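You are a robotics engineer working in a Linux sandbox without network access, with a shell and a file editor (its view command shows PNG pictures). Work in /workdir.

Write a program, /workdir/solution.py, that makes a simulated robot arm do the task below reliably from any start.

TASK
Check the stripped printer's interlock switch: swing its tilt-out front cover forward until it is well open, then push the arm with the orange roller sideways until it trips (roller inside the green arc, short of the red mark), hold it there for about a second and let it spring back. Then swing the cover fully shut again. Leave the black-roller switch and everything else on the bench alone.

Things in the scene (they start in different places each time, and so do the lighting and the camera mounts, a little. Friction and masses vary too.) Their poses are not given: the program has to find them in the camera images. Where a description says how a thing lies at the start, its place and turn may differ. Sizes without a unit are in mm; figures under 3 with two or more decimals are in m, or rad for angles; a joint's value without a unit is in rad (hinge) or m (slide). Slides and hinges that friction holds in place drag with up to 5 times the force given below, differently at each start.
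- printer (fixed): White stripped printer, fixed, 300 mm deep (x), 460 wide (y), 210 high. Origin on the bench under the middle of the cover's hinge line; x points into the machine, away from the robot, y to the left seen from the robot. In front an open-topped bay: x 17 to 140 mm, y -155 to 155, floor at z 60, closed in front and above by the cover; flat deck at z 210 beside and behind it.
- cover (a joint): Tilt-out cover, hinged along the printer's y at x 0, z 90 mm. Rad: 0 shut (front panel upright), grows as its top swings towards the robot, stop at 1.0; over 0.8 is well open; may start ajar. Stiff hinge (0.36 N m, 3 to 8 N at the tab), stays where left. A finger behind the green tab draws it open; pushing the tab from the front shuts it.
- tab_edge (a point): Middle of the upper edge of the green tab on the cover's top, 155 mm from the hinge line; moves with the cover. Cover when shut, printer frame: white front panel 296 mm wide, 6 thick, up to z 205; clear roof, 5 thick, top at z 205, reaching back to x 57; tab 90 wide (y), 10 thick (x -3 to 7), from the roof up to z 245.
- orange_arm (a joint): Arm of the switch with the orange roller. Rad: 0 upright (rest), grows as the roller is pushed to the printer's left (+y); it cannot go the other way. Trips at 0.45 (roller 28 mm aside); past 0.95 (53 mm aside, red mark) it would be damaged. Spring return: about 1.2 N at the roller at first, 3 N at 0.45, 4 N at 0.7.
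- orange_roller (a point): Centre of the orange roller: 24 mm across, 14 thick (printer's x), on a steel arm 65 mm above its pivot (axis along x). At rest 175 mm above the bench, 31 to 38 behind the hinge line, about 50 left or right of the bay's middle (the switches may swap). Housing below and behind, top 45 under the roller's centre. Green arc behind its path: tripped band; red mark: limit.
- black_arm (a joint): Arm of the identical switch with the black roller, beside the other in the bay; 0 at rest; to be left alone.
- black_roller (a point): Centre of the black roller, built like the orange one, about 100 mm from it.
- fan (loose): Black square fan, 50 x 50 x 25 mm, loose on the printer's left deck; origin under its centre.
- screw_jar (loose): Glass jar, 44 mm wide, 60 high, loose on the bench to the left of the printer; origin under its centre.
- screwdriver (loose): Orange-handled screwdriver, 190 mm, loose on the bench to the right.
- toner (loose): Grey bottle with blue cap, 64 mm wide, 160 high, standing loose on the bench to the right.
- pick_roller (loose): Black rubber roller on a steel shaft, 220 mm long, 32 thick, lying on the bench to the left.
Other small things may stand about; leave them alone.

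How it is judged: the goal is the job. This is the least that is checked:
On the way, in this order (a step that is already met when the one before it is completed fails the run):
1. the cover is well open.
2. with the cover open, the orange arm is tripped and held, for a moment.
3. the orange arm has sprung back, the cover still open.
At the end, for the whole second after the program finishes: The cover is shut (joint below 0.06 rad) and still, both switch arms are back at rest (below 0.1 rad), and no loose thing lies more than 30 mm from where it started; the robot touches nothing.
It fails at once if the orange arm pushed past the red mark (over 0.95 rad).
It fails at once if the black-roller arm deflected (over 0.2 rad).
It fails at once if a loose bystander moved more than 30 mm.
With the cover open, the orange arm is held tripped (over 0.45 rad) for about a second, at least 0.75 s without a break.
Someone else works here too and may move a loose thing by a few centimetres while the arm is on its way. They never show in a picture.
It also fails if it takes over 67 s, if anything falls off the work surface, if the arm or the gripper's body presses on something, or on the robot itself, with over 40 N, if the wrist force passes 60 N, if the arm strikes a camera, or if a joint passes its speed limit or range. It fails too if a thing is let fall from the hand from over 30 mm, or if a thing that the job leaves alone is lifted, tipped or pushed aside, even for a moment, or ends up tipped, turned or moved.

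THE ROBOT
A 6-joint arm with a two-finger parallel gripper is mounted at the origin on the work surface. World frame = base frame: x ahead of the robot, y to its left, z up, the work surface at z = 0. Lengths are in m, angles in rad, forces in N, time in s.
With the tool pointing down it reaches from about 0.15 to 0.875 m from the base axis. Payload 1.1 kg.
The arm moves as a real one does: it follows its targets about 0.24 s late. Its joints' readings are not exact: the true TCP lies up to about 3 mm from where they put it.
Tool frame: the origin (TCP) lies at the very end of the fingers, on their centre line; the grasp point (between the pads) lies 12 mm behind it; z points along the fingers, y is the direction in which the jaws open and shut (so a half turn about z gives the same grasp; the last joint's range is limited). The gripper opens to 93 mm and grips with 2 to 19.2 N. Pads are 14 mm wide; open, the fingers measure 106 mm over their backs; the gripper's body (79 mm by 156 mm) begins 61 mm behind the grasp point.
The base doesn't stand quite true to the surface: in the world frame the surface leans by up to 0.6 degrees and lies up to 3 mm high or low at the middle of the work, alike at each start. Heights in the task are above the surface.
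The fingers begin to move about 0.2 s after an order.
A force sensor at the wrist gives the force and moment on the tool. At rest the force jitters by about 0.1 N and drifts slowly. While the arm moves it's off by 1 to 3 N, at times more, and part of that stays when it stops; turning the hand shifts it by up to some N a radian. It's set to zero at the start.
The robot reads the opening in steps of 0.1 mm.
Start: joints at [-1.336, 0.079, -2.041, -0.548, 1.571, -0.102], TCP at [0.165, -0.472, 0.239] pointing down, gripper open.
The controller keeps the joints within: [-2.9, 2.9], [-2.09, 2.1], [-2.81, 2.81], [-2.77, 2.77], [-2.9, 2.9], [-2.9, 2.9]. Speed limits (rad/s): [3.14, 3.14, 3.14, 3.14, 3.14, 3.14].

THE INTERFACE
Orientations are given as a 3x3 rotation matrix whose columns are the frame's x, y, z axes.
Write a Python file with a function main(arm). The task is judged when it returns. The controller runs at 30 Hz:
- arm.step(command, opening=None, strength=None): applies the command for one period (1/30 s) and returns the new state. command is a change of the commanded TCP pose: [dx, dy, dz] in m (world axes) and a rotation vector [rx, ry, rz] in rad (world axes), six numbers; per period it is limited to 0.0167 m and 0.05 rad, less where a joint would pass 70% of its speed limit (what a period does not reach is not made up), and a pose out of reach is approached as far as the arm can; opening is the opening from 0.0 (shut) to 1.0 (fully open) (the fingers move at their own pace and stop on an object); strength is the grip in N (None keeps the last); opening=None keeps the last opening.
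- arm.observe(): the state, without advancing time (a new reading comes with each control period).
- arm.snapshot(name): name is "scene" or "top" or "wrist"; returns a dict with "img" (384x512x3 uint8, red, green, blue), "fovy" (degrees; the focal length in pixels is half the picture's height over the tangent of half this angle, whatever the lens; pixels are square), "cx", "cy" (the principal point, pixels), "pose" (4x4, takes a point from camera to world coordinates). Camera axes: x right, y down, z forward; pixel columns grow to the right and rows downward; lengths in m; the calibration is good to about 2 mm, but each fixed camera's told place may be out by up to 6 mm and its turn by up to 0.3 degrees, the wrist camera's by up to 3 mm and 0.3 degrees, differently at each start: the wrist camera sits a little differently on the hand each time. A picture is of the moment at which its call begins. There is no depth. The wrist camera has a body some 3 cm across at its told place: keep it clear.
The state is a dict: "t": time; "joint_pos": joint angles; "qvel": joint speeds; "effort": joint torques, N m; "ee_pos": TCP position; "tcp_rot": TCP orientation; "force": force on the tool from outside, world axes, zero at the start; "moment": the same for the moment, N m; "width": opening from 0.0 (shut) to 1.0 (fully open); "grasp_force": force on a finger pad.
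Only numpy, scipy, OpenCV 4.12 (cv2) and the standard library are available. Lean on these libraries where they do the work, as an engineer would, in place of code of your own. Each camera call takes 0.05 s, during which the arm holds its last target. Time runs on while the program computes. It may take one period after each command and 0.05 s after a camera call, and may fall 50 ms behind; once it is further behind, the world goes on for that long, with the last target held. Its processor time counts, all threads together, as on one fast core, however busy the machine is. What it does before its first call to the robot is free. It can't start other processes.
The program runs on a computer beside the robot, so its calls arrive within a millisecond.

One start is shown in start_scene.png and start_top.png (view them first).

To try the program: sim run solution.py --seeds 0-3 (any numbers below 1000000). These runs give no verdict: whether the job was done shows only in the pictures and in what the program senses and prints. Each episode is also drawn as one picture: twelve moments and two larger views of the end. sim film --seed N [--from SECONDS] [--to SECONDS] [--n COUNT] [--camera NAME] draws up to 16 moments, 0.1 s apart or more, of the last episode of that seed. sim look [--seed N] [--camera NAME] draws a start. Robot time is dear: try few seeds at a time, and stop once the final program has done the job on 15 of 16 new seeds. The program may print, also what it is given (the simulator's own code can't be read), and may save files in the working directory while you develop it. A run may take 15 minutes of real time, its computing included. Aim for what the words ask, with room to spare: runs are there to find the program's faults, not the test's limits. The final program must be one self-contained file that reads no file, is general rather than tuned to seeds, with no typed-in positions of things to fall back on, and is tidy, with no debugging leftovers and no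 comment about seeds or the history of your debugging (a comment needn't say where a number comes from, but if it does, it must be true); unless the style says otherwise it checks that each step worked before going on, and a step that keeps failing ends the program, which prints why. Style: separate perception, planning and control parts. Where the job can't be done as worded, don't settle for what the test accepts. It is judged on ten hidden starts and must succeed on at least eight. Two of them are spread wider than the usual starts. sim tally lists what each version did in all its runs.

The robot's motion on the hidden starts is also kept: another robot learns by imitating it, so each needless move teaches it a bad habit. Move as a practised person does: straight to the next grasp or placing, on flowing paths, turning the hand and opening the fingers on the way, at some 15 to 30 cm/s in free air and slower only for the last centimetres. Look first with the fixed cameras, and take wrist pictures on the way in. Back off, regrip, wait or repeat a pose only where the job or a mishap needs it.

View /workdir/start_scene.png

View /workdir/start_top.png

```bash
cd /workdir; ls -la; sim --help; sim run --help; sim look --help; sim film --help; python3 -c "import sys;print(sys.version)"; nproc
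```

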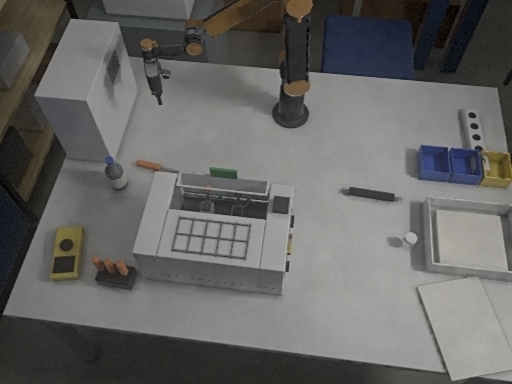

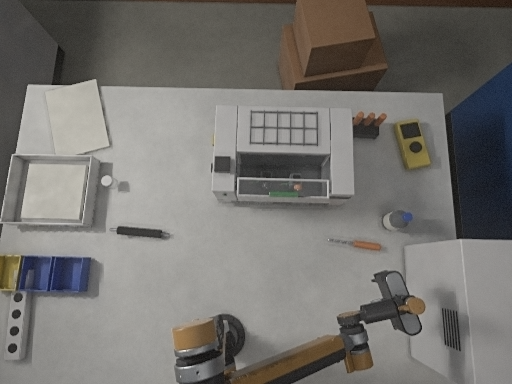

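```text
total 504
drwxr-xr-x  3 agent agent   4096 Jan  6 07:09 .
drwxr-xr-x 23 root  root    4096 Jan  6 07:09 ..
drwxr-xr-x  2 agent agent   4096 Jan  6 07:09 pics
-rw-r--r--  1 agent agent 253928 Jan  1  1970 start_scene.png
-rw-r--r--  1 agent agent 249223 Jan  1  1970 start_top.png
usage: sim [-h] {run,look,film,tally} ...

positional arguments:
  {run,look,film,tally}

options:
  -h, --help            show this help message and exit
usage: sim run [-h] [--seeds SEEDS] [--film] program

positional arguments:
  program

options:
  -h, --help     show this help message and exit
  --seeds SEEDS
  --film
usage: sim look [-h] [--seed SEED] [--camera CAMERA]

options:
  -h, --help       show this help message and exit
  --seed SEED
  --camera CAMERA
usage: sim film [-h] [--seed SEED] [--from START] [--to STOP] [--n N]
                [--camera CAMERA]

options:
  -h, --help       show this help message and exit
  --seed SEED
  --from START
  --to STOP
  --n N
  --camera CAMERA
3.13.15 (main, Aug  5 2026, 12:25:43) [GCC 15.3.0]
4
```

```bash
cd /workdir; mkdir -p d; cat > cap.py <<'E'
import numpy as np, pickle, glob
def main(arm):
    n=len(glob.glob('d/cap*.pkl'))
    s=arm.observe()
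    o={k:arm.snapshot(k) for k in ('scene','top','wrist')}
    o['s']=s
    pickle.dump(o,open(f'd/cap{n}.pkl','wb'))
    np.set_printoptions(precision=4,suppress=True)
    if n==0:
        print(s)
        T=np.eye(4);T[:3,:3]=s['tcp_rot'];T[:3,3]=s['ee_pos']
        print(np.linalg.inv(T)@o['wrist']['pose'])
        for k in ('scene','top','wrist'): print(k,{a:b for a,b in o[k].items() if a!='img'})
E
sim run cap.py --seeds 0-7; ls d pics; sim tally
```

```text
seed 0: ran (1.45 s)
  peaks (forces smoothed over 0.04 s; joint_speed as a share of its limit): {'wrist_N': 0.04, 'joint_speed': 0.0}
  printed:
    {'t': 0.0, 'joint_pos': array([-1.3363,  0.0789, -2.0417, -0.5476,  1.5708, -0.1023]), 'qvel': array([ 0.0001, -0.0041, -0.0004, -0.0002, -0.0012, -0.0002]), 'effort': array([  0.0045, -12.3004,   8.5209,  -1.668 ,   0.0011,   0.0024]), 'ee_pos': array([ 0.1651, -0.4713,  0.2377]), 'tcp_rot': array([[ 0.3305, -0.9438, -0.0005],
           [-0.9438, -0.3305,  0.0021],
           [-0.0022, -0.0002, -1.    ]]), 'force': array([0., 0., 0.]), 'moment': array([-0.0001, -0.0007,  0.0004]), 'grasp_force': 0.0, 'width': 1.0003006872852234}
    [[-0.0003 -0.9556 -0.2947  0.0771]
     [ 1.     -0.0003  0.     -0.0119]
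     [-0.0001 -0.2947  0.9556 -0.1418]
     [ 0.      0.      0.      1.    ]]
    scene {'fovy': 42.43563759860358, 'cx': 248.81346205025994, 'cy': 192.68016592753267, 'pose': array([[-0.1309,  0.8398, -0.5269,  1.351 ],
           [ 0.9913,  0.1185, -0.0574, -0.0073],
           [ 0.0142, -0.5299, -0.848 ,  1.553 ],
           [ 0.    ,  0.    ,  0.    ,  1.    ]])}
    top {'fovy': 58.80058122063439, 'cx': 254.56830692482762, 'cy': 191.80092189939703, 'pose': array([[ 0.0227, -0.9796,  0.1997,  0.2595],
           [-0.9997, -0.0214,  0.0085, -0.1109],
           [-0.004 , -0.1998, -0.9798,  1.2928],
           [ 0.    ,  0.    ,  0.    ,  1.    ]])}
    wrist {'fovy': 56.90120542975975, 'cx': 256.30469486452967, 'cy': 181.1389178026383, 'pose': array([[-0.9439, -0.3153, -0.0979,  0.2019],
           [-0.3302,  0.9014,  0.2802, -0.5405],
           [-0.0001,  0.2968, -0.9549,  0.3793],
           [ 0.    ,  0.    ,  0.    ,  1.    ]])}
seed 1: ran (1.45 s)
  peaks (forces smoothed over 0.04 s; joint_speed as a share of its limit): {'wrist_N': 0.04, 'joint_speed': 0.0}
  printed:
    {'t': 0.0, 'joint_pos': array([-1.3363,  0.0789, -2.0417, -0.5476,  1.5708, -0.1023]), 'qvel': array([-0.0004, -0.0037, -0.0003,  0.0001,  0.0004,  0.0005]), 'effort': array([  0.0058, -12.3081,   8.5238,  -1.6671,   0.0076,   0.0055]), 'ee_pos': array([ 0.1651, -0.4713,  0.2377]), 'tcp_rot': array([[ 0.3305, -0.9438, -0.0005],
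           [-0.9438, -0.3305,  0.0022],
           [-0.0022, -0.0002, -1.    ]]), 'force': array([0., 0., 0.]), 'moment': array([0.0086, 0.0057, 0.0032]), 'grasp_force': 0.0, 'width': 1.0003006872852234}
    [[-0.0003 -0.9556 -0.2947  0.0771]
     [ 1.     -0.0003  0.     -0.0119]
     [-0.0001 -0.2947  0.9556 -0.1418]
     [ 0.      0.      0.      1.    ]]
    scene {'fovy': 42.43563759860358, 'cx': 248.81346205025994, 'cy': 192.68016592753267, 'pose': array([[-0.1401,  0.8522, -0.5041,  1.3352],
           [ 0.9901,  0.1196, -0.0729,  0.0134],
           [-0.0018, -0.5093, -0.8606,  1.5537],
           [ 0.    ,  0.    ,  0.    ,  1.    ]])}
    top {'fovy': 58.80058122063439, 'cx': 254.56830692482762, 'cy': 191.80092189939703, 'pose': array([[-0.1201, -0.9712,  0.2057,  0.2588],
           [-0.9927,  0.1193, -0.0166, -0.0901],
           [-0.0084, -0.2062, -0.9785,  1.2748],
           [ 0.    ,  0.    ,  0.    ,  1.    ]])}
    wrist {'fovy': 56.90120542975975, 'cx': 256.30469486452967, 'cy': 181.1389178026383, 'pose': array([[-0.9439, -0.3153, -0.0979,  0.2019],
           [-0.3302,  0.9014,  0.2802, -0.5405],
           [-0.0001,  0.2968, -0.9549,  0.3793],
           [ 0.    ,  0.    ,  0.    ,  1.    ]])}
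seed 2: ran (1.45 s)
  peaks (forces smoothed over 0.04 s; joint_speed as a share of its limit): {'wrist_N': 0.04, 'joint_speed': 0.0}
  printed:
    {'t': 0.0, 'joint_pos': array([-1.3363,  0.0789, -2.0417, -0.5476,  1.5708, -0.1023]), 'qvel': array([-0.0005, -0.0042,  0.0009,  0.0004, -0.    , -0.0008]), 'effort': array([  0.0046, -12.3133,   8.5207,  -1.6681,   0.0016,  -0.0042]), 'ee_pos': array([ 0.1651, -0.4713,  0.2377]), 'tcp_rot': array([[ 0.3305, -0.9438, -0.0005],
           [-0.9438, -0.3305,  0.0022],
           [-0.0022, -0.0002, -1.    ]]), 'force': array([0., 0., 0.]), 'moment': array([-0.0001,  0.0012,  0.0009]), 'grasp_force': 0.0, 'width': 1.0003006872852234}
    [[-0.0003 -0.9556 -0.2947  0.0771]
     [ 1.     -0.0003  0.     -0.0119]
     [-0.0001 -0.2947  0.9556 -0.1418]
     [ 0.      0.      0.      1.    ]]
    scene {'fovy': 42.43563759860358, 'cx': 248.81346205025994, 'cy': 192.68016592753267, 'pose': array([[-0.1547,  0.8428, -0.5156,  1.3235],
           [ 0.9878,  0.1424, -0.0637,  0.0189],
           [ 0.0197, -0.5191, -0.8545,  1.5478],
           [ 0.    ,  0.    ,  0.    ,  1.    ]])}
    top {'fovy': 58.80058122063439, 'cx': 254.56830692482762, 'cy': 191.80092189939703, 'pose': array([[ 0.1463, -0.9687,  0.2005,  0.2566],
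           [-0.9892, -0.1415,  0.0379, -0.1188],
           [-0.0083, -0.2039, -0.979 ,  1.2759],
           [ 0.    ,  0.    ,  0.    ,  1.    ]])}
    wrist {'fovy': 56.90120542975975, 'cx': 256.30469486452967, 'cy': 181.1389178026383, 'pose': array([[-0.9439, -0.3153, -0.0979,  0.2019],
           [-0.3302,  0.9014,  0.2802, -0.5405],
           [-0.0001,  0.2968, -0.9549,  0.3793],
           [ 0.    ,  0.    ,  0.    ,  1.    ]])}
seed 3: ran (1.45 s)
  peaks (forces smoothed over 0.04 s; joint_speed as a share of its limit): {'wrist_N': 0.04, 'joint_speed': 0.0}
  printed:
    {'t': 0.0, 'joint_pos': array([-1.3363,  0.0789, -2.0417, -0.5476,  1.5708, -0.1023]), 'qvel': array([-0.0007, -0.0034,  0.0005,  0.0006, -0.0006, -0.0006]), 'effort': array([ -0.0004, -12.322 ,   8.5194,  -1.6615,   0.0044,  -0.0008]), 'ee_pos': array([ 0.1651, -0.4713,  0.2377]), 'tcp_rot': array([[ 0.3305, -0.9438, -0.0005],
           [-0.9438, -0.3305,  0.0022],
           [-0.0022, -0.0002, -1.    ]]), 'force': array([0., 0., 0.]), 'moment': array([-0.0068,  0.0011,  0.0052]), 'grasp_force': 0.0, 'width': 1.0003006872852234}
    [[-0.0003 -0.9556 -0.2947  0.0771]
     [ 1.     -0.0003  0.     -0.0119]
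     [-0.0001 -0.2947  0.9556 -0.1418]
     [ 0.      0.      0.      1.    ]]
    scene {'fovy': 42.43563759860358, 'cx': 248.81346205025994, 'cy': 192.68016592753267, 'pose': array([[-0.1617,  0.8383, -0.5207,  1.3405],
           [ 0.9868,  0.14  , -0.0812,  0.0187],
           [ 0.0048, -0.527 , -0.8499,  1.5485],
           [ 0.    ,  0.    ,  0.    ,  1.    ]])}
    top {'fovy': 58.80058122063439, 'cx': 254.56830692482762, 'cy': 191.80092189939703, 'pose': array([[ 0.0147, -0.9871,  0.1593,  0.2856],
           [-0.9998, -0.0127,  0.0135, -0.1226],
           [-0.0113, -0.1594, -0.9871,  1.3086],
           [ 0.    ,  0.    ,  0.    ,  1.    ]])}
    wrist {'fovy': 56.90120542975975, 'cx': 256.30469486452967, 'cy': 181.1389178026383, 'pose': array([[-0.9439, -0.3153, -0.0979,  0.2019],
           [-0.3302,  0.9014,  0.2802, -0.5405],
           [-0.0001,  0.2968, -0.9549,  0.3793],
           [ 0.    ,  0.    ,  0.    ,  1.    ]])}
seed 4: ran (1.45 s)
  peaks (forces smoothed over 0.04 s; joint_speed as a share of its limit): {'wrist_N': 0.04, 'joint_speed': 0.0}
seed 5: ran (1.45 s)
  peaks (forces smoothed over 0.04 s; joint_speed as a share of its limit): {'wrist_N': 0.04, 'joint_speed': 0.0}
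seed 6: ran (1.45 s)
  peaks (forces smoothed over 0.04 s; joint_speed as a share of its limit): {'wrist_N': 0.04, 'joint_speed': 0.0}
seed 7: ran (1.45 s)
  peaks (forces smoothed over 0.04 s; joint_speed as a share of its limit): {'wrist_N': 0.04, 'joint_speed': 0.0}
8 run
d:
cap0.pkl
cap1.pkl

pics:
version 1, cap.py: 8 runs, on seeds 0-7; peak wrist force 0 N, highest fall 0 mm, largest shift of a thing to be left alone 0 mm
The program as it stands hasn't run.
```

```bash
cd /workdir; rm d/*; cat > cap.py <<'E'
import numpy as np, pickle
def main(arm):
    o={k:arm.snapshot(k) for k in ('scene','top','wrist')}
    n='%05d'%(int(abs(o['top']['pose'][0,3])*1e7)%100000)
    pickle.dump(o,open(f'd/cap{n}.pkl','wb')); print(n)
E
sim run cap.py --seeds 0-11 | grep -v peaks | tr '\n' ' '; sim look --seed 1; sim look --seed 1 --camera wrist; ls . pics d
```

```text
seed 0: ran (1.45 s)   printed:     95029 seed 1: ran (1.45 s)   printed:     87915 seed 2: ran (1.45 s)   printed:     66149 seed 3: ran (1.45 s)   printed:     56493 seed 4: ran (1.45 s)   printed:     55741 seed 5: ran (1.45 s)   printed:     27543 seed 6: ran (1.45 s)   printed:     44339 seed 7: ran (1.45 s)   printed:     36870 seed 8: ran (1.45 s)   printed:     88979 seed 9: ran (1.45 s)   printed:     35963 seed 10: ran (1.45 s)   printed:     52212 seed 11: ran (1.45 s)   printed:     02777 12 run picture: /workdir/pics/look_1.png
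picture: /workdir/pics/look_2.png
.:
cap.py
d
pics
start_scene.png
start_top.png

d:
cap02777.pkl
cap27543.pkl
cap35963.pkl
cap36870.pkl
cap44339.pkl
cap52212.pkl
cap55741.pkl
cap56493.pkl
cap66149.pkl
cap87915.pkl
cap88979.pkl
cap95029.pkl

pics:
look_1.png
look_2.png
```

```bash
cd /workdir; i=0; for n in 95029 87915 66149 56493 55741 27543 44339 36870 88979 35963 52212 02777; do mv d/cap$n.pkl d/s$i.pkl; i=$((i+1)); done
cat > v.py <<'E'
import pickle,cv2,numpy as np
for cam in ('top','scene'):
    ims=[pickle.load(open(f'd/s{i}.pkl','rb'))[cam]['img'][...,::-1] for i in range(12)]
    cv2.imwrite(f'pics/{cam}.png',np.vstack([np.hstack(ims[i*4:i*4+4]) for i in range(3)]))
o=pickle.load(open('d/s0.pkl','rb'))
cv2.imwrite('pics/z.png',np.hstack([cv2.resize(o['top']['img'][70:240,190:380,::-1],None,fx=5,fy=5,interpolation=cv2.INTER_CUBIC),cv2.resize(o['scene']['img'][140:310,120:310,::-1],None,fx=5,fy=5,interpolation=cv2.INTER_CUBIC)]))
E
python3 v.py
```

View /workdir/pics/top.png

View /workdir/pics/scene.png

View /workdir/pics/z.png

View /workdir/pics/look_2.png

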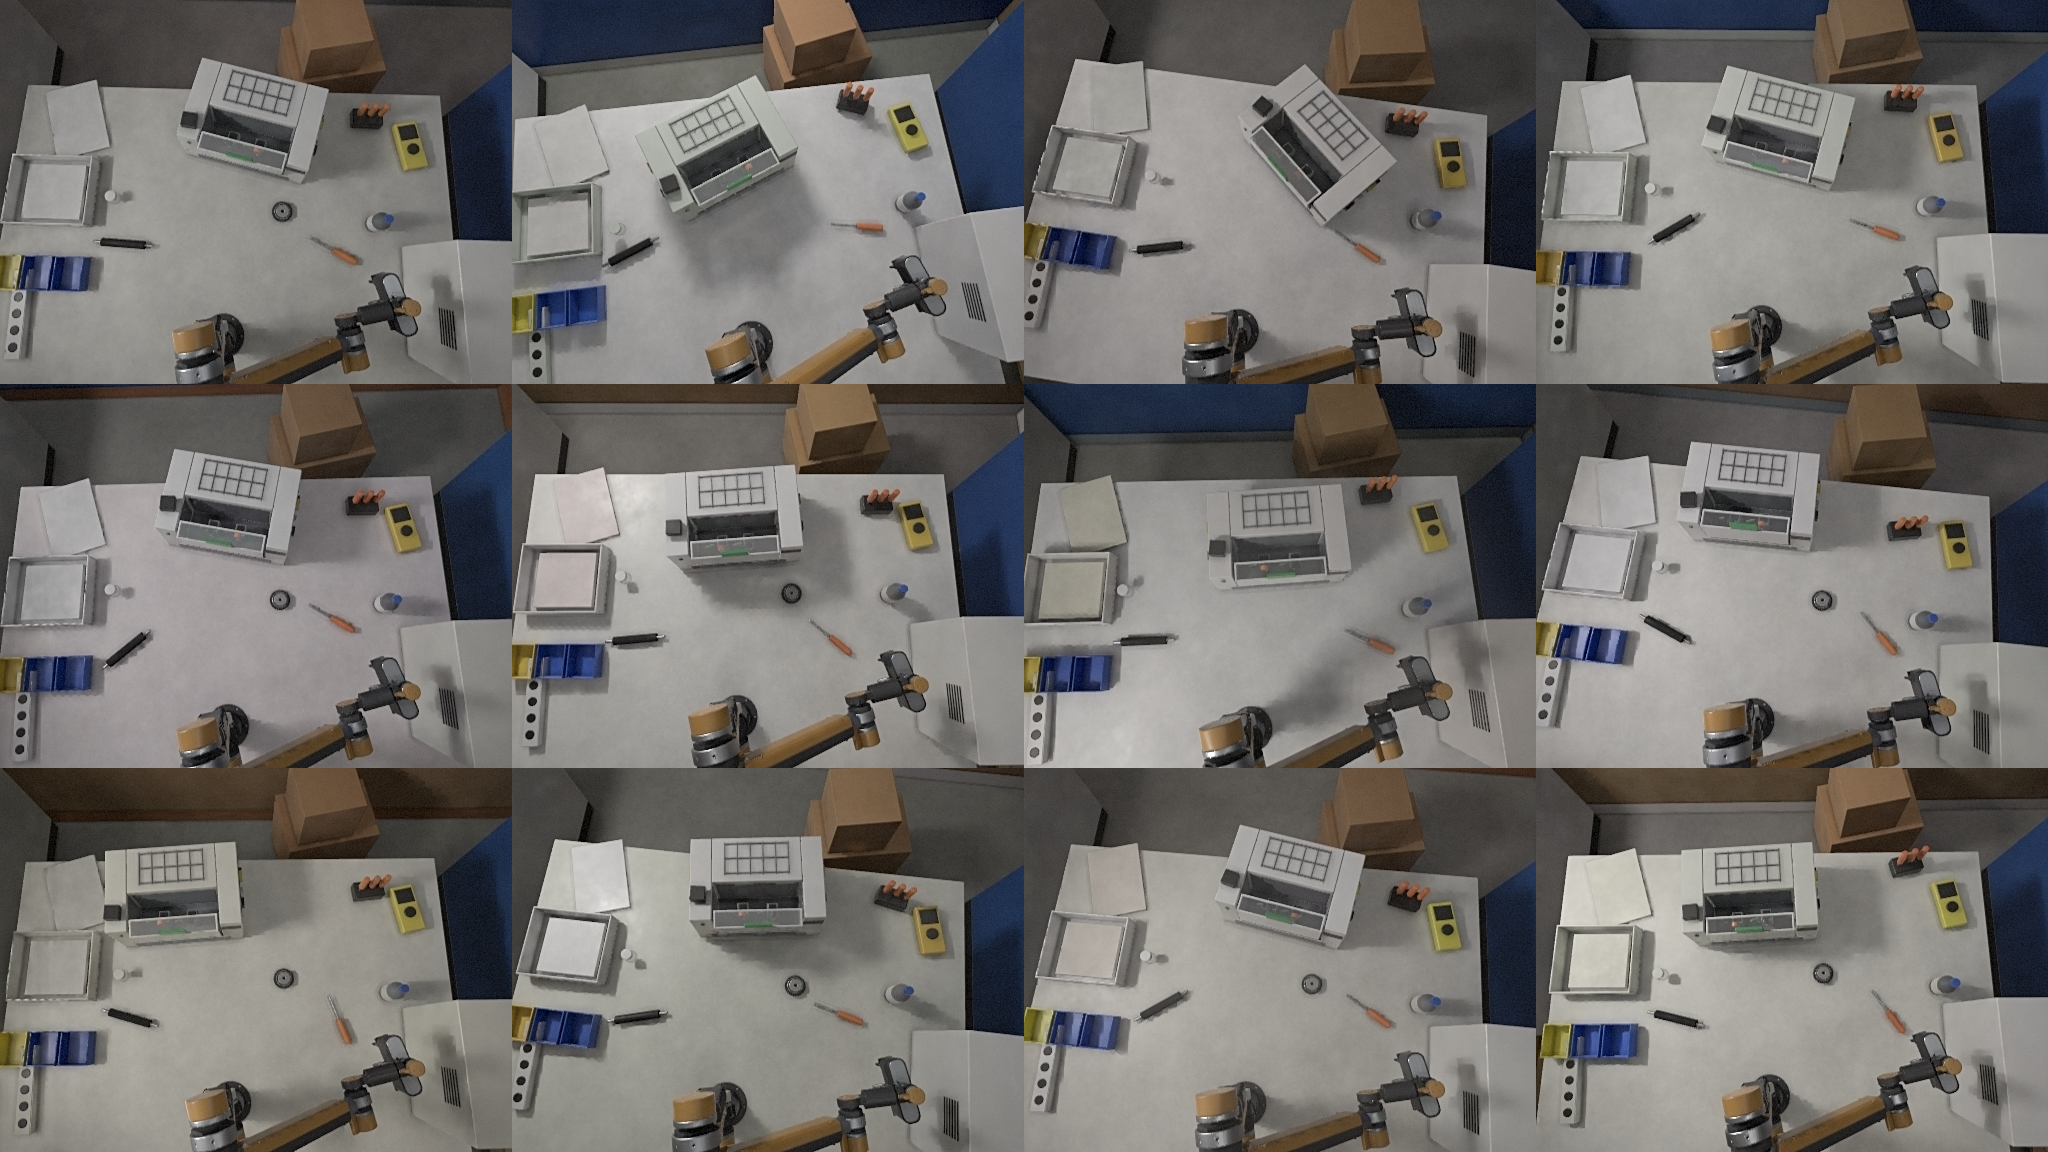

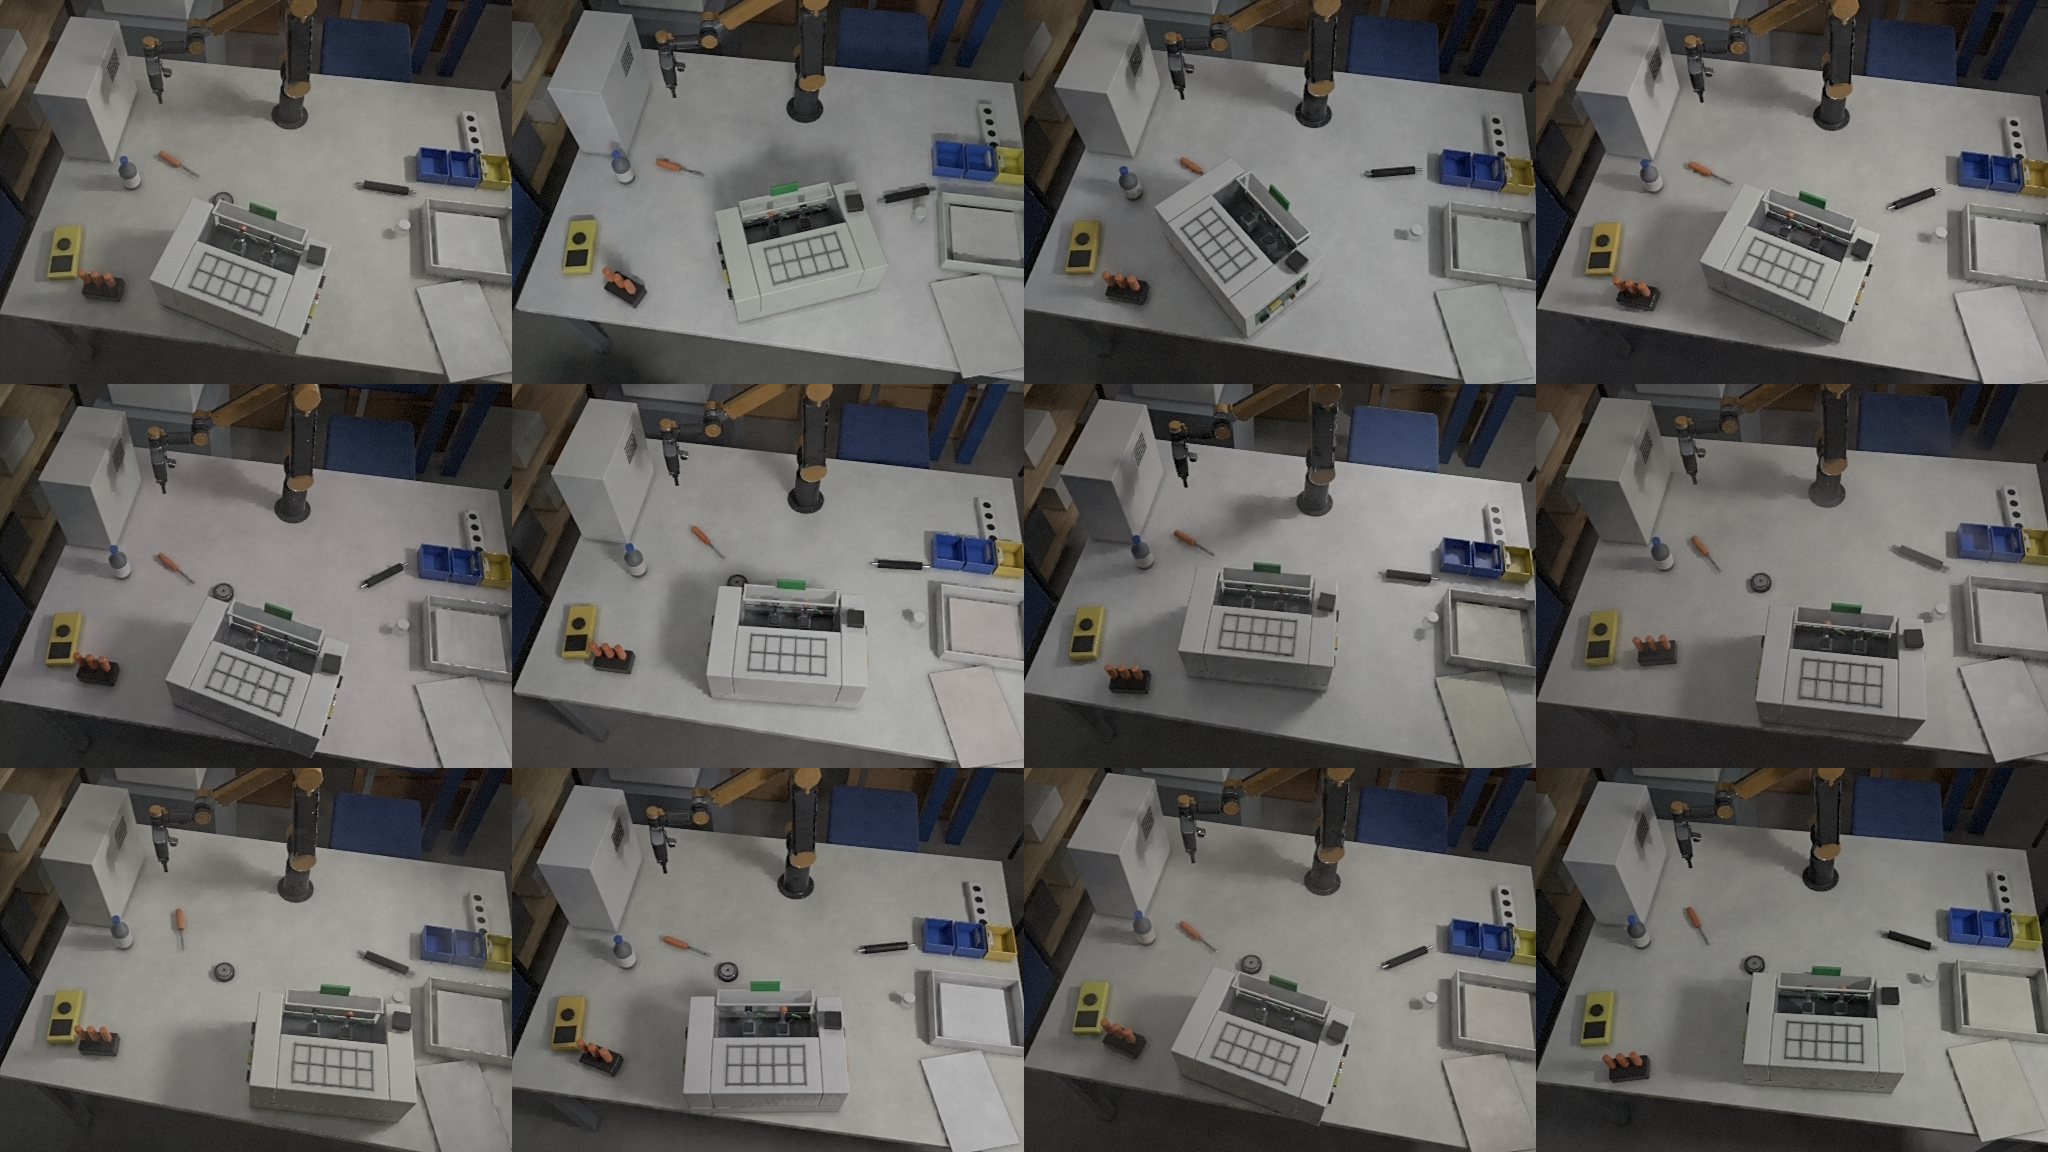

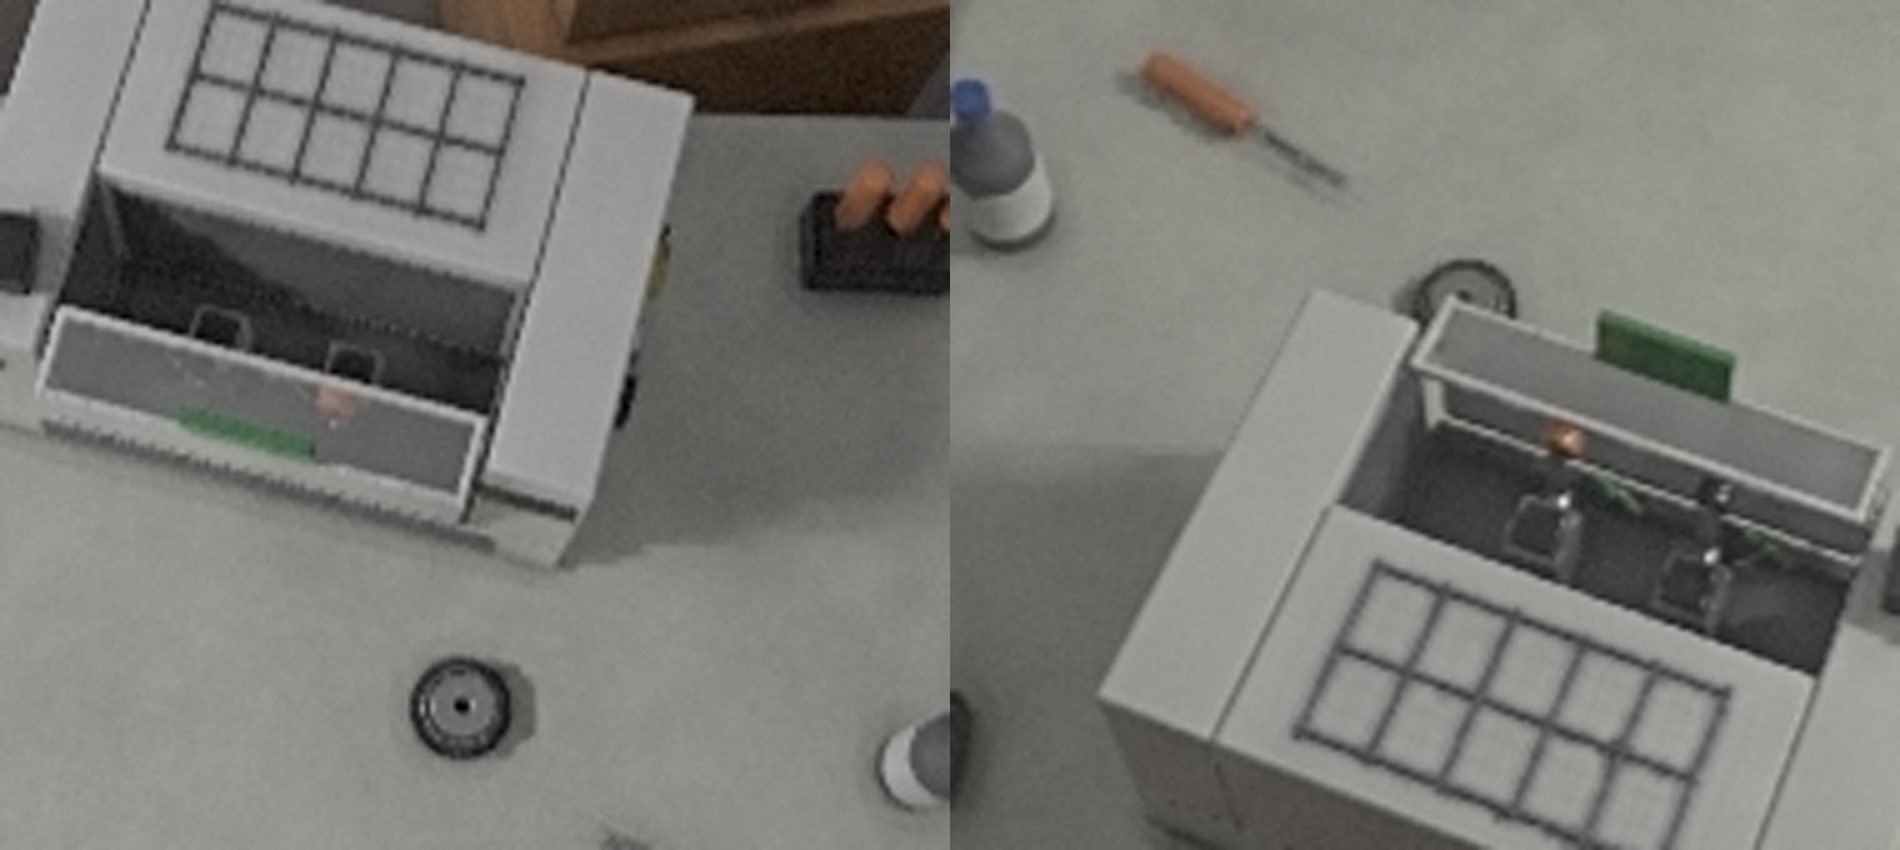

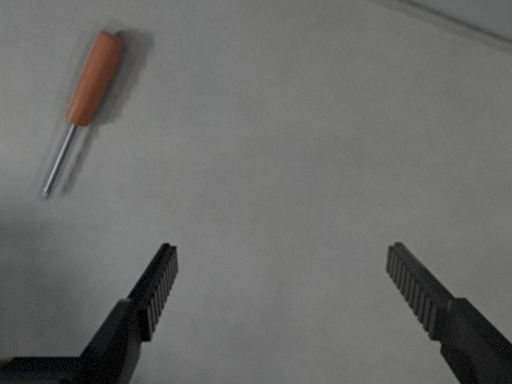

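```bash
cd /workdir; cat > t1.py <<'E'
import pickle,cv2,numpy as np
def K(s): return 192/np.tan(np.radians(s['fovy'])/2)
def ray(s,uv):
    f=K(s);d=s['pose'][:3,:3]@np.array([(uv[0]-s['cx'])/f,(uv[1]-s['cy'])/f,1]);return s['pose'][:3,3],d/np.linalg.norm(d)
def proj(s,P):
    q=(P-s['pose'][:3,3])@s['pose'][:3,:3];f=K(s);return q[...,:2]/q[...,2:]*f+[s['cx'],s['cy']]
def blobs(s):
    im=cv2.GaussianBlur(s['img'].astype(np.float32),(0,0),.7)
    g=(im[...,1]-np.maximum(im[...,0],im[...,2]))/(im[...,1]+10)
    n,l,st,c=cv2.connectedComponentsWithStats((g>.14).astype(np.uint8))
    return [(st[i,4],c[i],np.argwhere(l==i)[:,::-1],g[l==i].max()) for i in range(1,n) if st[i,4]>15]
rows=[]
for i in range(12):
    o=pickle.load(open(f'd/s{i}.pkl','rb'))
    b={c:sorted(blobs(o[c]),key=lambda b:-b[0]) for c in('top','scene')}
    A=0;B=0
    for c in b:
        p,d=ray(o[c],b[c][0][1]);M=np.eye(3)-np.outer(d,d);A=A+M;B=B+M@p
    P=np.linalg.solve(A,B)
    pts=[]
    for uv in b['top'][0][2]:
        p,d=ray(o['top'],uv);pts.append(p+d*(P[2]-p[2])/d[2])
    v=np.linalg.eigh(np.cov(np.array(pts)[:,:2].T))[1][:,1];v*=np.sign(v[1]);yaw=np.arctan2(-v[0],v[1])
    print(i,P.round(3),round(yaw,2),{c:[(int(x[0]),round(float(x[3]),2)) for x in b[c]] for c in b})
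    X,Y=np.meshgrid(np.arange(340,-60,-1)/1e3,np.arange(260,-260,-1)/1e3,indexing='ij')
    W=np.stack([P[0]+X*np.cos(yaw)-Y*np.sin(yaw),P[1]+X*np.sin(yaw)+Y*np.cos(yaw),X*0+.21],-1)
    rows.append(np.hstack([cv2.remap(o[c]['img'][...,::-1],proj(o[c],W).astype(np.float32),None,cv2.INTER_CUBIC) for c in b]))
cv2.imwrite('pics/z.png',np.vstack([np.hstack(rows[2*i:2*i+2]) for i in range(4)]))
E
python3 t1.py
```

View /workdir/pics/z.png

```text
0 [ 0.591 -0.046  0.233] -0.25 {'top': [(94, 0.21)], 'scene': [(214, 0.27)]}
1 [ 0.525 -0.027  0.216] 0.37 {'top': [(117, 0.23)], 'scene': [(301, 0.37)]}
2 [ 0.548 -0.06   0.24 ] -0.73 {'top': [(83, 0.21)], 'scene': [(193, 0.38)]}
3 [ 0.541 -0.02   0.227] -0.26 {'top': [(93, 0.21)], 'scene': [(261, 0.43)]}
4 [0.609 0.005 0.236] -0.22 {'top': [(77, 0.19)], 'scene': [(192, 0.25)]}
5 [ 0.55  -0.009  0.23 ] 0.06 {'top': [(133, 0.25)], 'scene': [(275, 0.37)]}
6 [ 0.495 -0.119  0.229] 0.04 {'top': [(113, 0.2)], 'scene': [(185, 0.25)]}
7 [0.629 0.09  0.235] 0.0 {'top': [(176, 0.24)], 'scene': [(228, 0.32)]}
8 [0.579 0.173 0.221] 0.05 {'top': [(107, 0.24)], 'scene': [(257, 0.3)]}
9 [ 0.605 -0.048  0.234] 0.16 {'top': [(124, 0.25)], 'scene': [(310, 0.38)]}
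10 [ 0.624 -0.059  0.224] -0.19 {'top': [(117, 0.21)], 'scene': [(156, 0.23)]}
11 [0.56  0.047 0.229] 0.02 {'top': [(155, 0.25)], 'scene': [(261, 0.37)]}
```

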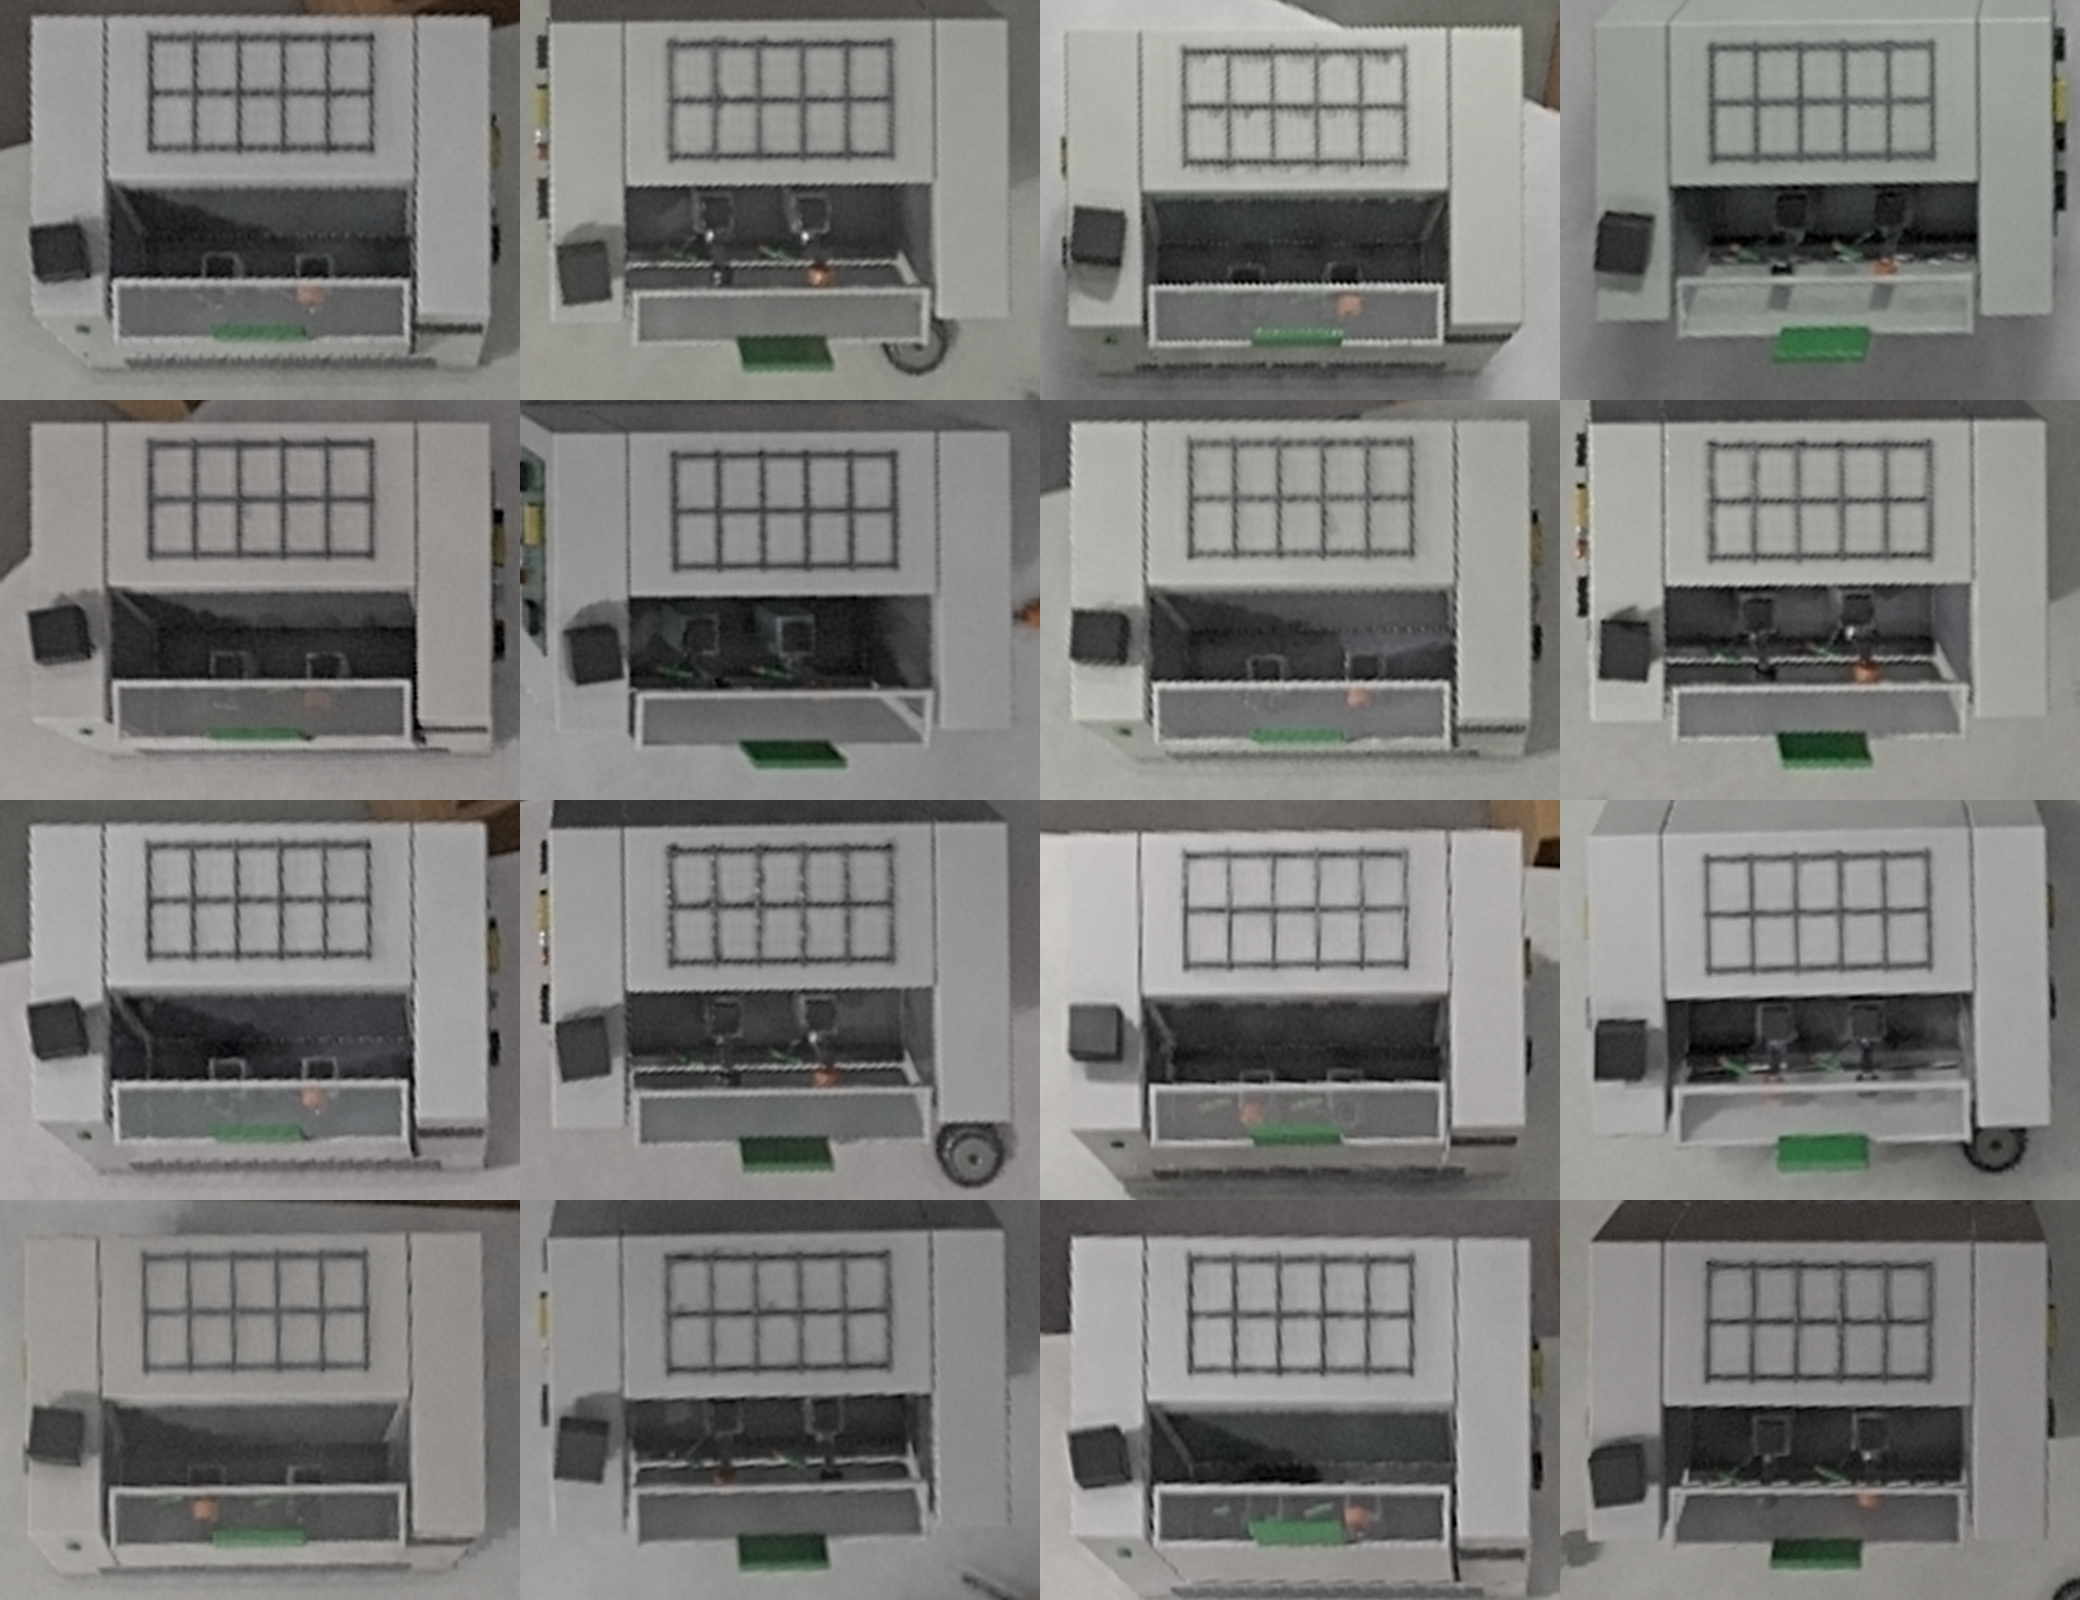

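```bash
cd /workdir; cat > solution.py <<'E'
"""Check the stripped printer's interlock switch.

The shut gripper, pointing down, serves as one finger: it draws the cover open by its
tab, pushes the orange roller aside, holds it, lets it back and pushes the cover shut.
"""
from dataclasses import dataclass, replace

import cv2
import numpy as np
from scipy.optimize import least_squares
from scipy.spatial.transform import Rotation

cv2.setNumThreads(1)


class Failure(Exception):
    """A step of the job cannot be completed."""


# ----------------------------------------------------------------------------- geometry
# Printer frame, metres. Cover points are (x, y, height above the hinge) when it is shut.

HINGE_Z = 0.090
DECK_Z = 0.210
BAY_BACK, BAY_HALF = 0.140, 0.155
ROOF_BACK, ROOF_TOP = 0.057, 0.115
TAB_FRONT, TAB_BACK, TAB_HALF, TAB_TOP = -0.003, 0.007, 0.045, 0.155
TAB_CORNERS = np.array([(x, y, h) for x in (TAB_FRONT, TAB_BACK)
                        for y in (-TAB_HALF, TAB_HALF) for h in (ROOF_TOP, TAB_TOP)])
ROLLER_X, ROLLER_Z, ROLLER_RADIUS, LEVER = 0.0345, 0.175, 0.012, 0.065


def turn_z(yaw):
    c, s = np.cos(yaw), np.sin(yaw)
    return np.array([[c, -s, 0.0], [s, c, 0.0], [0.0, 0.0, 1.0]])


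def on_cover(points, angle):
    """Printer-frame place of cover points with the cover swung out by angle."""
    c, s = np.cos(angle), np.sin(angle)
    return np.asarray(points) @ np.array([[c, 0, s], [0, 1, 0], [-s, 0, c]]) + (0, 0, HINGE_Z)


@dataclass(frozen=True)
class Printer:
    """What is known of the printer: its pose and the cover's angle."""
    origin: np.ndarray
    yaw: float
    cover: float

    def to_world(self, points):
        return np.asarray(points) @ turn_z(self.yaw).T + self.origin

    def to_local(self, points):
        return (np.asarray(points) - self.origin) @ turn_z(self.yaw)

    def moved(self, step):
        return Printer(self.origin + step[:3], self.yaw + step[3], self.cover + step[4])


# --------------------------------------------------------------------------- perception

class View:
    """One calibrated picture."""

    def __init__(self, shot):
        self.rgb = cv2.GaussianBlur(shot["img"].astype(np.float32), (0, 0), 0.7)
        self.focal = self.rgb.shape[0] / 2 / np.tan(np.radians(shot["fovy"]) / 2)
        self.centre = np.array([shot["cx"], shot["cy"]])
        self.rot, self.eye = shot["pose"][:3, :3], shot["pose"][:3, 3]

    def project(self, points):
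        q = (points - self.eye) @ self.rot
        return q[..., :2] / q[..., 2:] * self.focal + self.centre

    def rays(self, pixels):
        q = (np.asarray(pixels) - self.centre) / self.focal
        d = np.concatenate([q, np.ones_like(q[..., :1])], -1) @ self.rot.T
        return d / np.linalg.norm(d, axis=-1, keepdims=True)

    def at_height(self, pixels, z):
        d = self.rays(pixels)
        return self.eye + d * (z - self.eye[2]) / d[..., 2:]

    def pixels_per_metre(self, point):
        return self.focal / ((point - self.eye) @ self.rot[:, 2])

    def sample(self, pixels):
        """Colours at an (n, m, 2) array of pixels; NaN outside the picture."""
        return cv2.remap(self.rgb, pixels.astype(np.float32), None, cv2.INTER_LINEAR,
                         borderMode=cv2.BORDER_CONSTANT, borderValue=(np.nan,) * 3)


def brightness(rgb):
    return rgb.mean(-1) / 255


def greenness(rgb):
    return (rgb[..., 1] - np.maximum(rgb[..., 0], rgb[..., 2])) / (rgb[..., 1] + 10)


def orangeness(rgb):
    return (rgb[..., 0] - np.maximum(rgb[..., 1], rgb[..., 2])) / (rgb[..., 0] + 10)


def blobs(mask, least):
    """Pixel lists of the mask's patches, largest first."""
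    n, labels, stats, _ = cv2.connectedComponentsWithStats(mask.astype(np.uint8))
    found = []
    for i in 1 + np.argsort(-stats[1:, cv2.CC_STAT_AREA]):
        x, y, w, h, area = stats[i]
        if area >= least:
            found.append(np.argwhere(labels[y:y + h, x:x + w] == i)[:, ::-1] + (x, y))
    return found


def tab_guesses(top, scene):
    """Rough printer poses, one for each green thing at the tab's height in both views."""
    patches = [blobs(greenness(v.rgb) > 0.11, 25)[:5] for v in (top, scene)]
    for a in patches[0]:
        for b in patches[1]:
            da, db = top.rays(a.mean(0)), scene.rays(b.mean(0))
            s, t = np.linalg.lstsq(np.c_[da, -db], scene.eye - top.eye, rcond=None)[0]
            pa, pb = top.eye + s * da, scene.eye + t * db
            centre = (pa + pb) / 2
            if np.linalg.norm(pa - pb) > 0.04 or not 0.16 < centre[2] < 0.28:
                continue
            along = np.linalg.eigh(np.cov(top.at_height(a, centre[2])[:, :2].T))[1][:, 1]
            inward = np.array([along[1], -along[0]])
            inward *= np.sign(inward @ centre[:2])
            yaw = np.arctan2(inward[1], inward[0])
            for cover in (0.0, 0.15, 0.3, 0.5):
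                offset = turn_z(yaw) @ on_cover(TAB_CORNERS.mean(0), cover)
                yield Printer(np.r_[(centre - offset)[:2], 0.0], yaw, cover)


def model_edges(view, printer):
    """Edges that the view should show: (start, end, a point on the stronger side, on the
    cover?, colour measure, samples). Cover edges are in the cover's own frame."""
    edges = [((BAY_BACK, -0.14, DECK_Z), (BAY_BACK, 0.14, DECK_Z), (0.2, 0, DECK_Z), False, brightness, 24),
             ((ROOF_BACK, -0.14, ROOF_TOP - 0.002), (ROOF_BACK, 0.14, ROOF_TOP - 0.002),
              (0, 0, ROOF_TOP), True, brightness, 16)]
    for y in (-BAY_HALF, BAY_HALF):
        edges.append(((0.07, y, DECK_Z), (0.135, y, DECK_Z), (0.1, 2 * y, DECK_Z), False, brightness, 8))
    outline = view.project(printer.to_world(on_cover(TAB_CORNERS, printer.cover)))
    hull = cv2.convexHull(outline.astype(np.float32), returnPoints=False).ravel()
    for a, b in zip(TAB_CORNERS[hull], TAB_CORNERS[np.roll(hull, 1)]):
        count = int(np.linalg.norm(b - a) / 0.008)
        if count > 1:
            edges.append((a + 0.1 * (b - a), b - 0.1 * (b - a), TAB_CORNERS.mean(0), True, greenness, count))
    return edges


def placed(printer, points, moving):
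    return printer.to_world(np.where(moving, on_cover(points, printer.cover), points))


def match_edges(view, printer, reach):
    """Search across each model edge, up to reach metres, for the strongest step of the
    right sign. Returns model points, on-cover flags, found pixels and edge normals."""
    radius = max(2, int(reach * view.pixels_per_metre(printer.to_world((0, 0, DECK_Z)))))
    steps = np.arange(-radius - 1, radius + 1.1, 0.5)
    rows = []
    for a, b, inside, moving, measure, count in model_edges(view, printer):
        points = np.linspace(a, b, count)
        pixels = view.project(placed(printer, np.vstack([points, inside]), moving))
        pixels, inner = pixels[:-1], pixels[-1]
        normal = (pixels[-1] - pixels[0])[::-1] * (1, -1)
        normal *= np.sign(normal @ (inner - pixels[0])) / np.linalg.norm(normal)
        profile = measure(view.sample(pixels[:, None] + steps[:, None] * normal))
        rise = np.nan_to_num(profile[:, 4:] - profile[:, :-4])
        found = pixels + steps[2:-2][rise.argmax(1), None] * normal
        keep = rise.max(1) > 0.04
        rows.append(np.c_[points, np.full(count, moving), found, np.tile(normal, (count, 1))][keep])
    rows = np.vstack(rows)
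    return rows[:, :3], rows[:, 3:4] > 0, rows[:, 4:6], rows[:, 6:]


def edge_errors(view, printer, match):
    points, moving, found, normals = match
    return ((view.project(placed(printer, points, moving)) - found) * normals).sum(1)


def fit_printer(view, prior, spread, reaches, start=None):
    """Fit the printer model to one view. spread is the prior's uncertainty in x, y, z, yaw
    and cover angle. Returns the fit and the number of edge points that agree with it."""
    step = np.zeros(5) if start is None else start
    for reach in reaches:
        match = match_edges(view, prior.moved(step), reach)
        step = least_squares(lambda s: np.r_[edge_errors(view, prior.moved(s), match) / 2, s / spread],
                             step, loss="soft_l1", f_scale=0.4, x_scale=spread, max_nfev=8).x
    fit = prior.moved(step)
    return fit, int((np.abs(edge_errors(view, fit, match)) < 1.5).sum())


def find_printer(top, scene):
    """The printer as the two fixed cameras see it."""
    def support(guess):
        return sum(len(match_edges(v, guess, 0.012)[0]) for v in (top, scene))
    guesses = list(tab_guesses(top, scene))
    if not guesses:
        raise Failure("the green tab is not to be seen")
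    guess = max(guesses, key=support)
    spread = np.array([0.03, 0.03, 0.001, 0.1, 0.2])
    fits = [fit_printer(v, guess, spread, (0.02, 0.008, 0.005)) for v in (top, scene)]
    return fits
E
cat > t2.py <<'E'
import pickle,time,numpy as np,cv2
from solution import *
np.set_printoptions(precision=4,suppress=True)
for i in range(12):
    o=pickle.load(open(f'd/s{i}.pkl','rb'));t=time.time()
    V=[View(o[c]) for c in('top','scene')]
    f=find_printer(*V)
    print(i,*[f'{p.origin} {p.yaw:.3f} {p.cover:.3f} {n}' for p,n in f],round(time.time()-t,3))
E
python3 t2.py
```

```text
0 [ 0.6043 -0.051  -0.    ] -0.250 0.089 86 [ 0.6062 -0.05   -0.0001] -0.237 0.168 84 0.037
1 [ 0.5324 -0.0199 -0.    ] 0.380 0.083 85 [ 0.5421 -0.0256 -0.    ] 0.384 0.095 84 0.031
2 [ 0.5537 -0.0678 -0.    ] -0.728 0.051 86 [ 0.5495 -0.0639 -0.0001] -0.723 0.092 69 0.03
3 [ 0.5524 -0.0246 -0.    ] -0.255 0.093 85 [ 0.5565 -0.0226 -0.0001] -0.247 0.132 70 0.028
4 [ 0.6169  0.0032 -0.0001] -0.219 0.046 86 [ 0.6193  0.0017 -0.    ] -0.206 0.135 81 0.029
5 [ 0.5551 -0.0057 -0.    ] 0.073 0.034 86 [ 0.5551 -0.0108 -0.    ] 0.086 0.056 81 0.028
6 [ 0.4916 -0.1161 -0.    ] 0.055 -0.017 86 [ 0.4987 -0.1175 -0.    ] 0.060 0.050 84 0.029
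7 [ 0.6194  0.0894 -0.    ] -0.003 -0.089 79 [ 0.6232  0.0926 -0.    ] 0.007 -0.003 78 0.027
8 [ 0.586   0.1746 -0.    ] 0.054 0.073 86 [ 0.5988  0.171  -0.    ] 0.072 0.135 83 0.028
9 [ 0.6284 -0.0444 -0.    ] 0.135 0.160 86 [ 0.6202 -0.0444 -0.    ] 0.145 0.170 86 0.028
10 [ 0.6174 -0.0618 -0.0001] -0.183 -0.047 86 [ 0.6307 -0.0582 -0.0001] -0.172 0.048 82 0.027
11 [ 0.5587  0.0527 -0.    ] 0.050 -0.010 82 [ 0.5628  0.0444 -0.    ] 0.067 0.039 86 0.026
```

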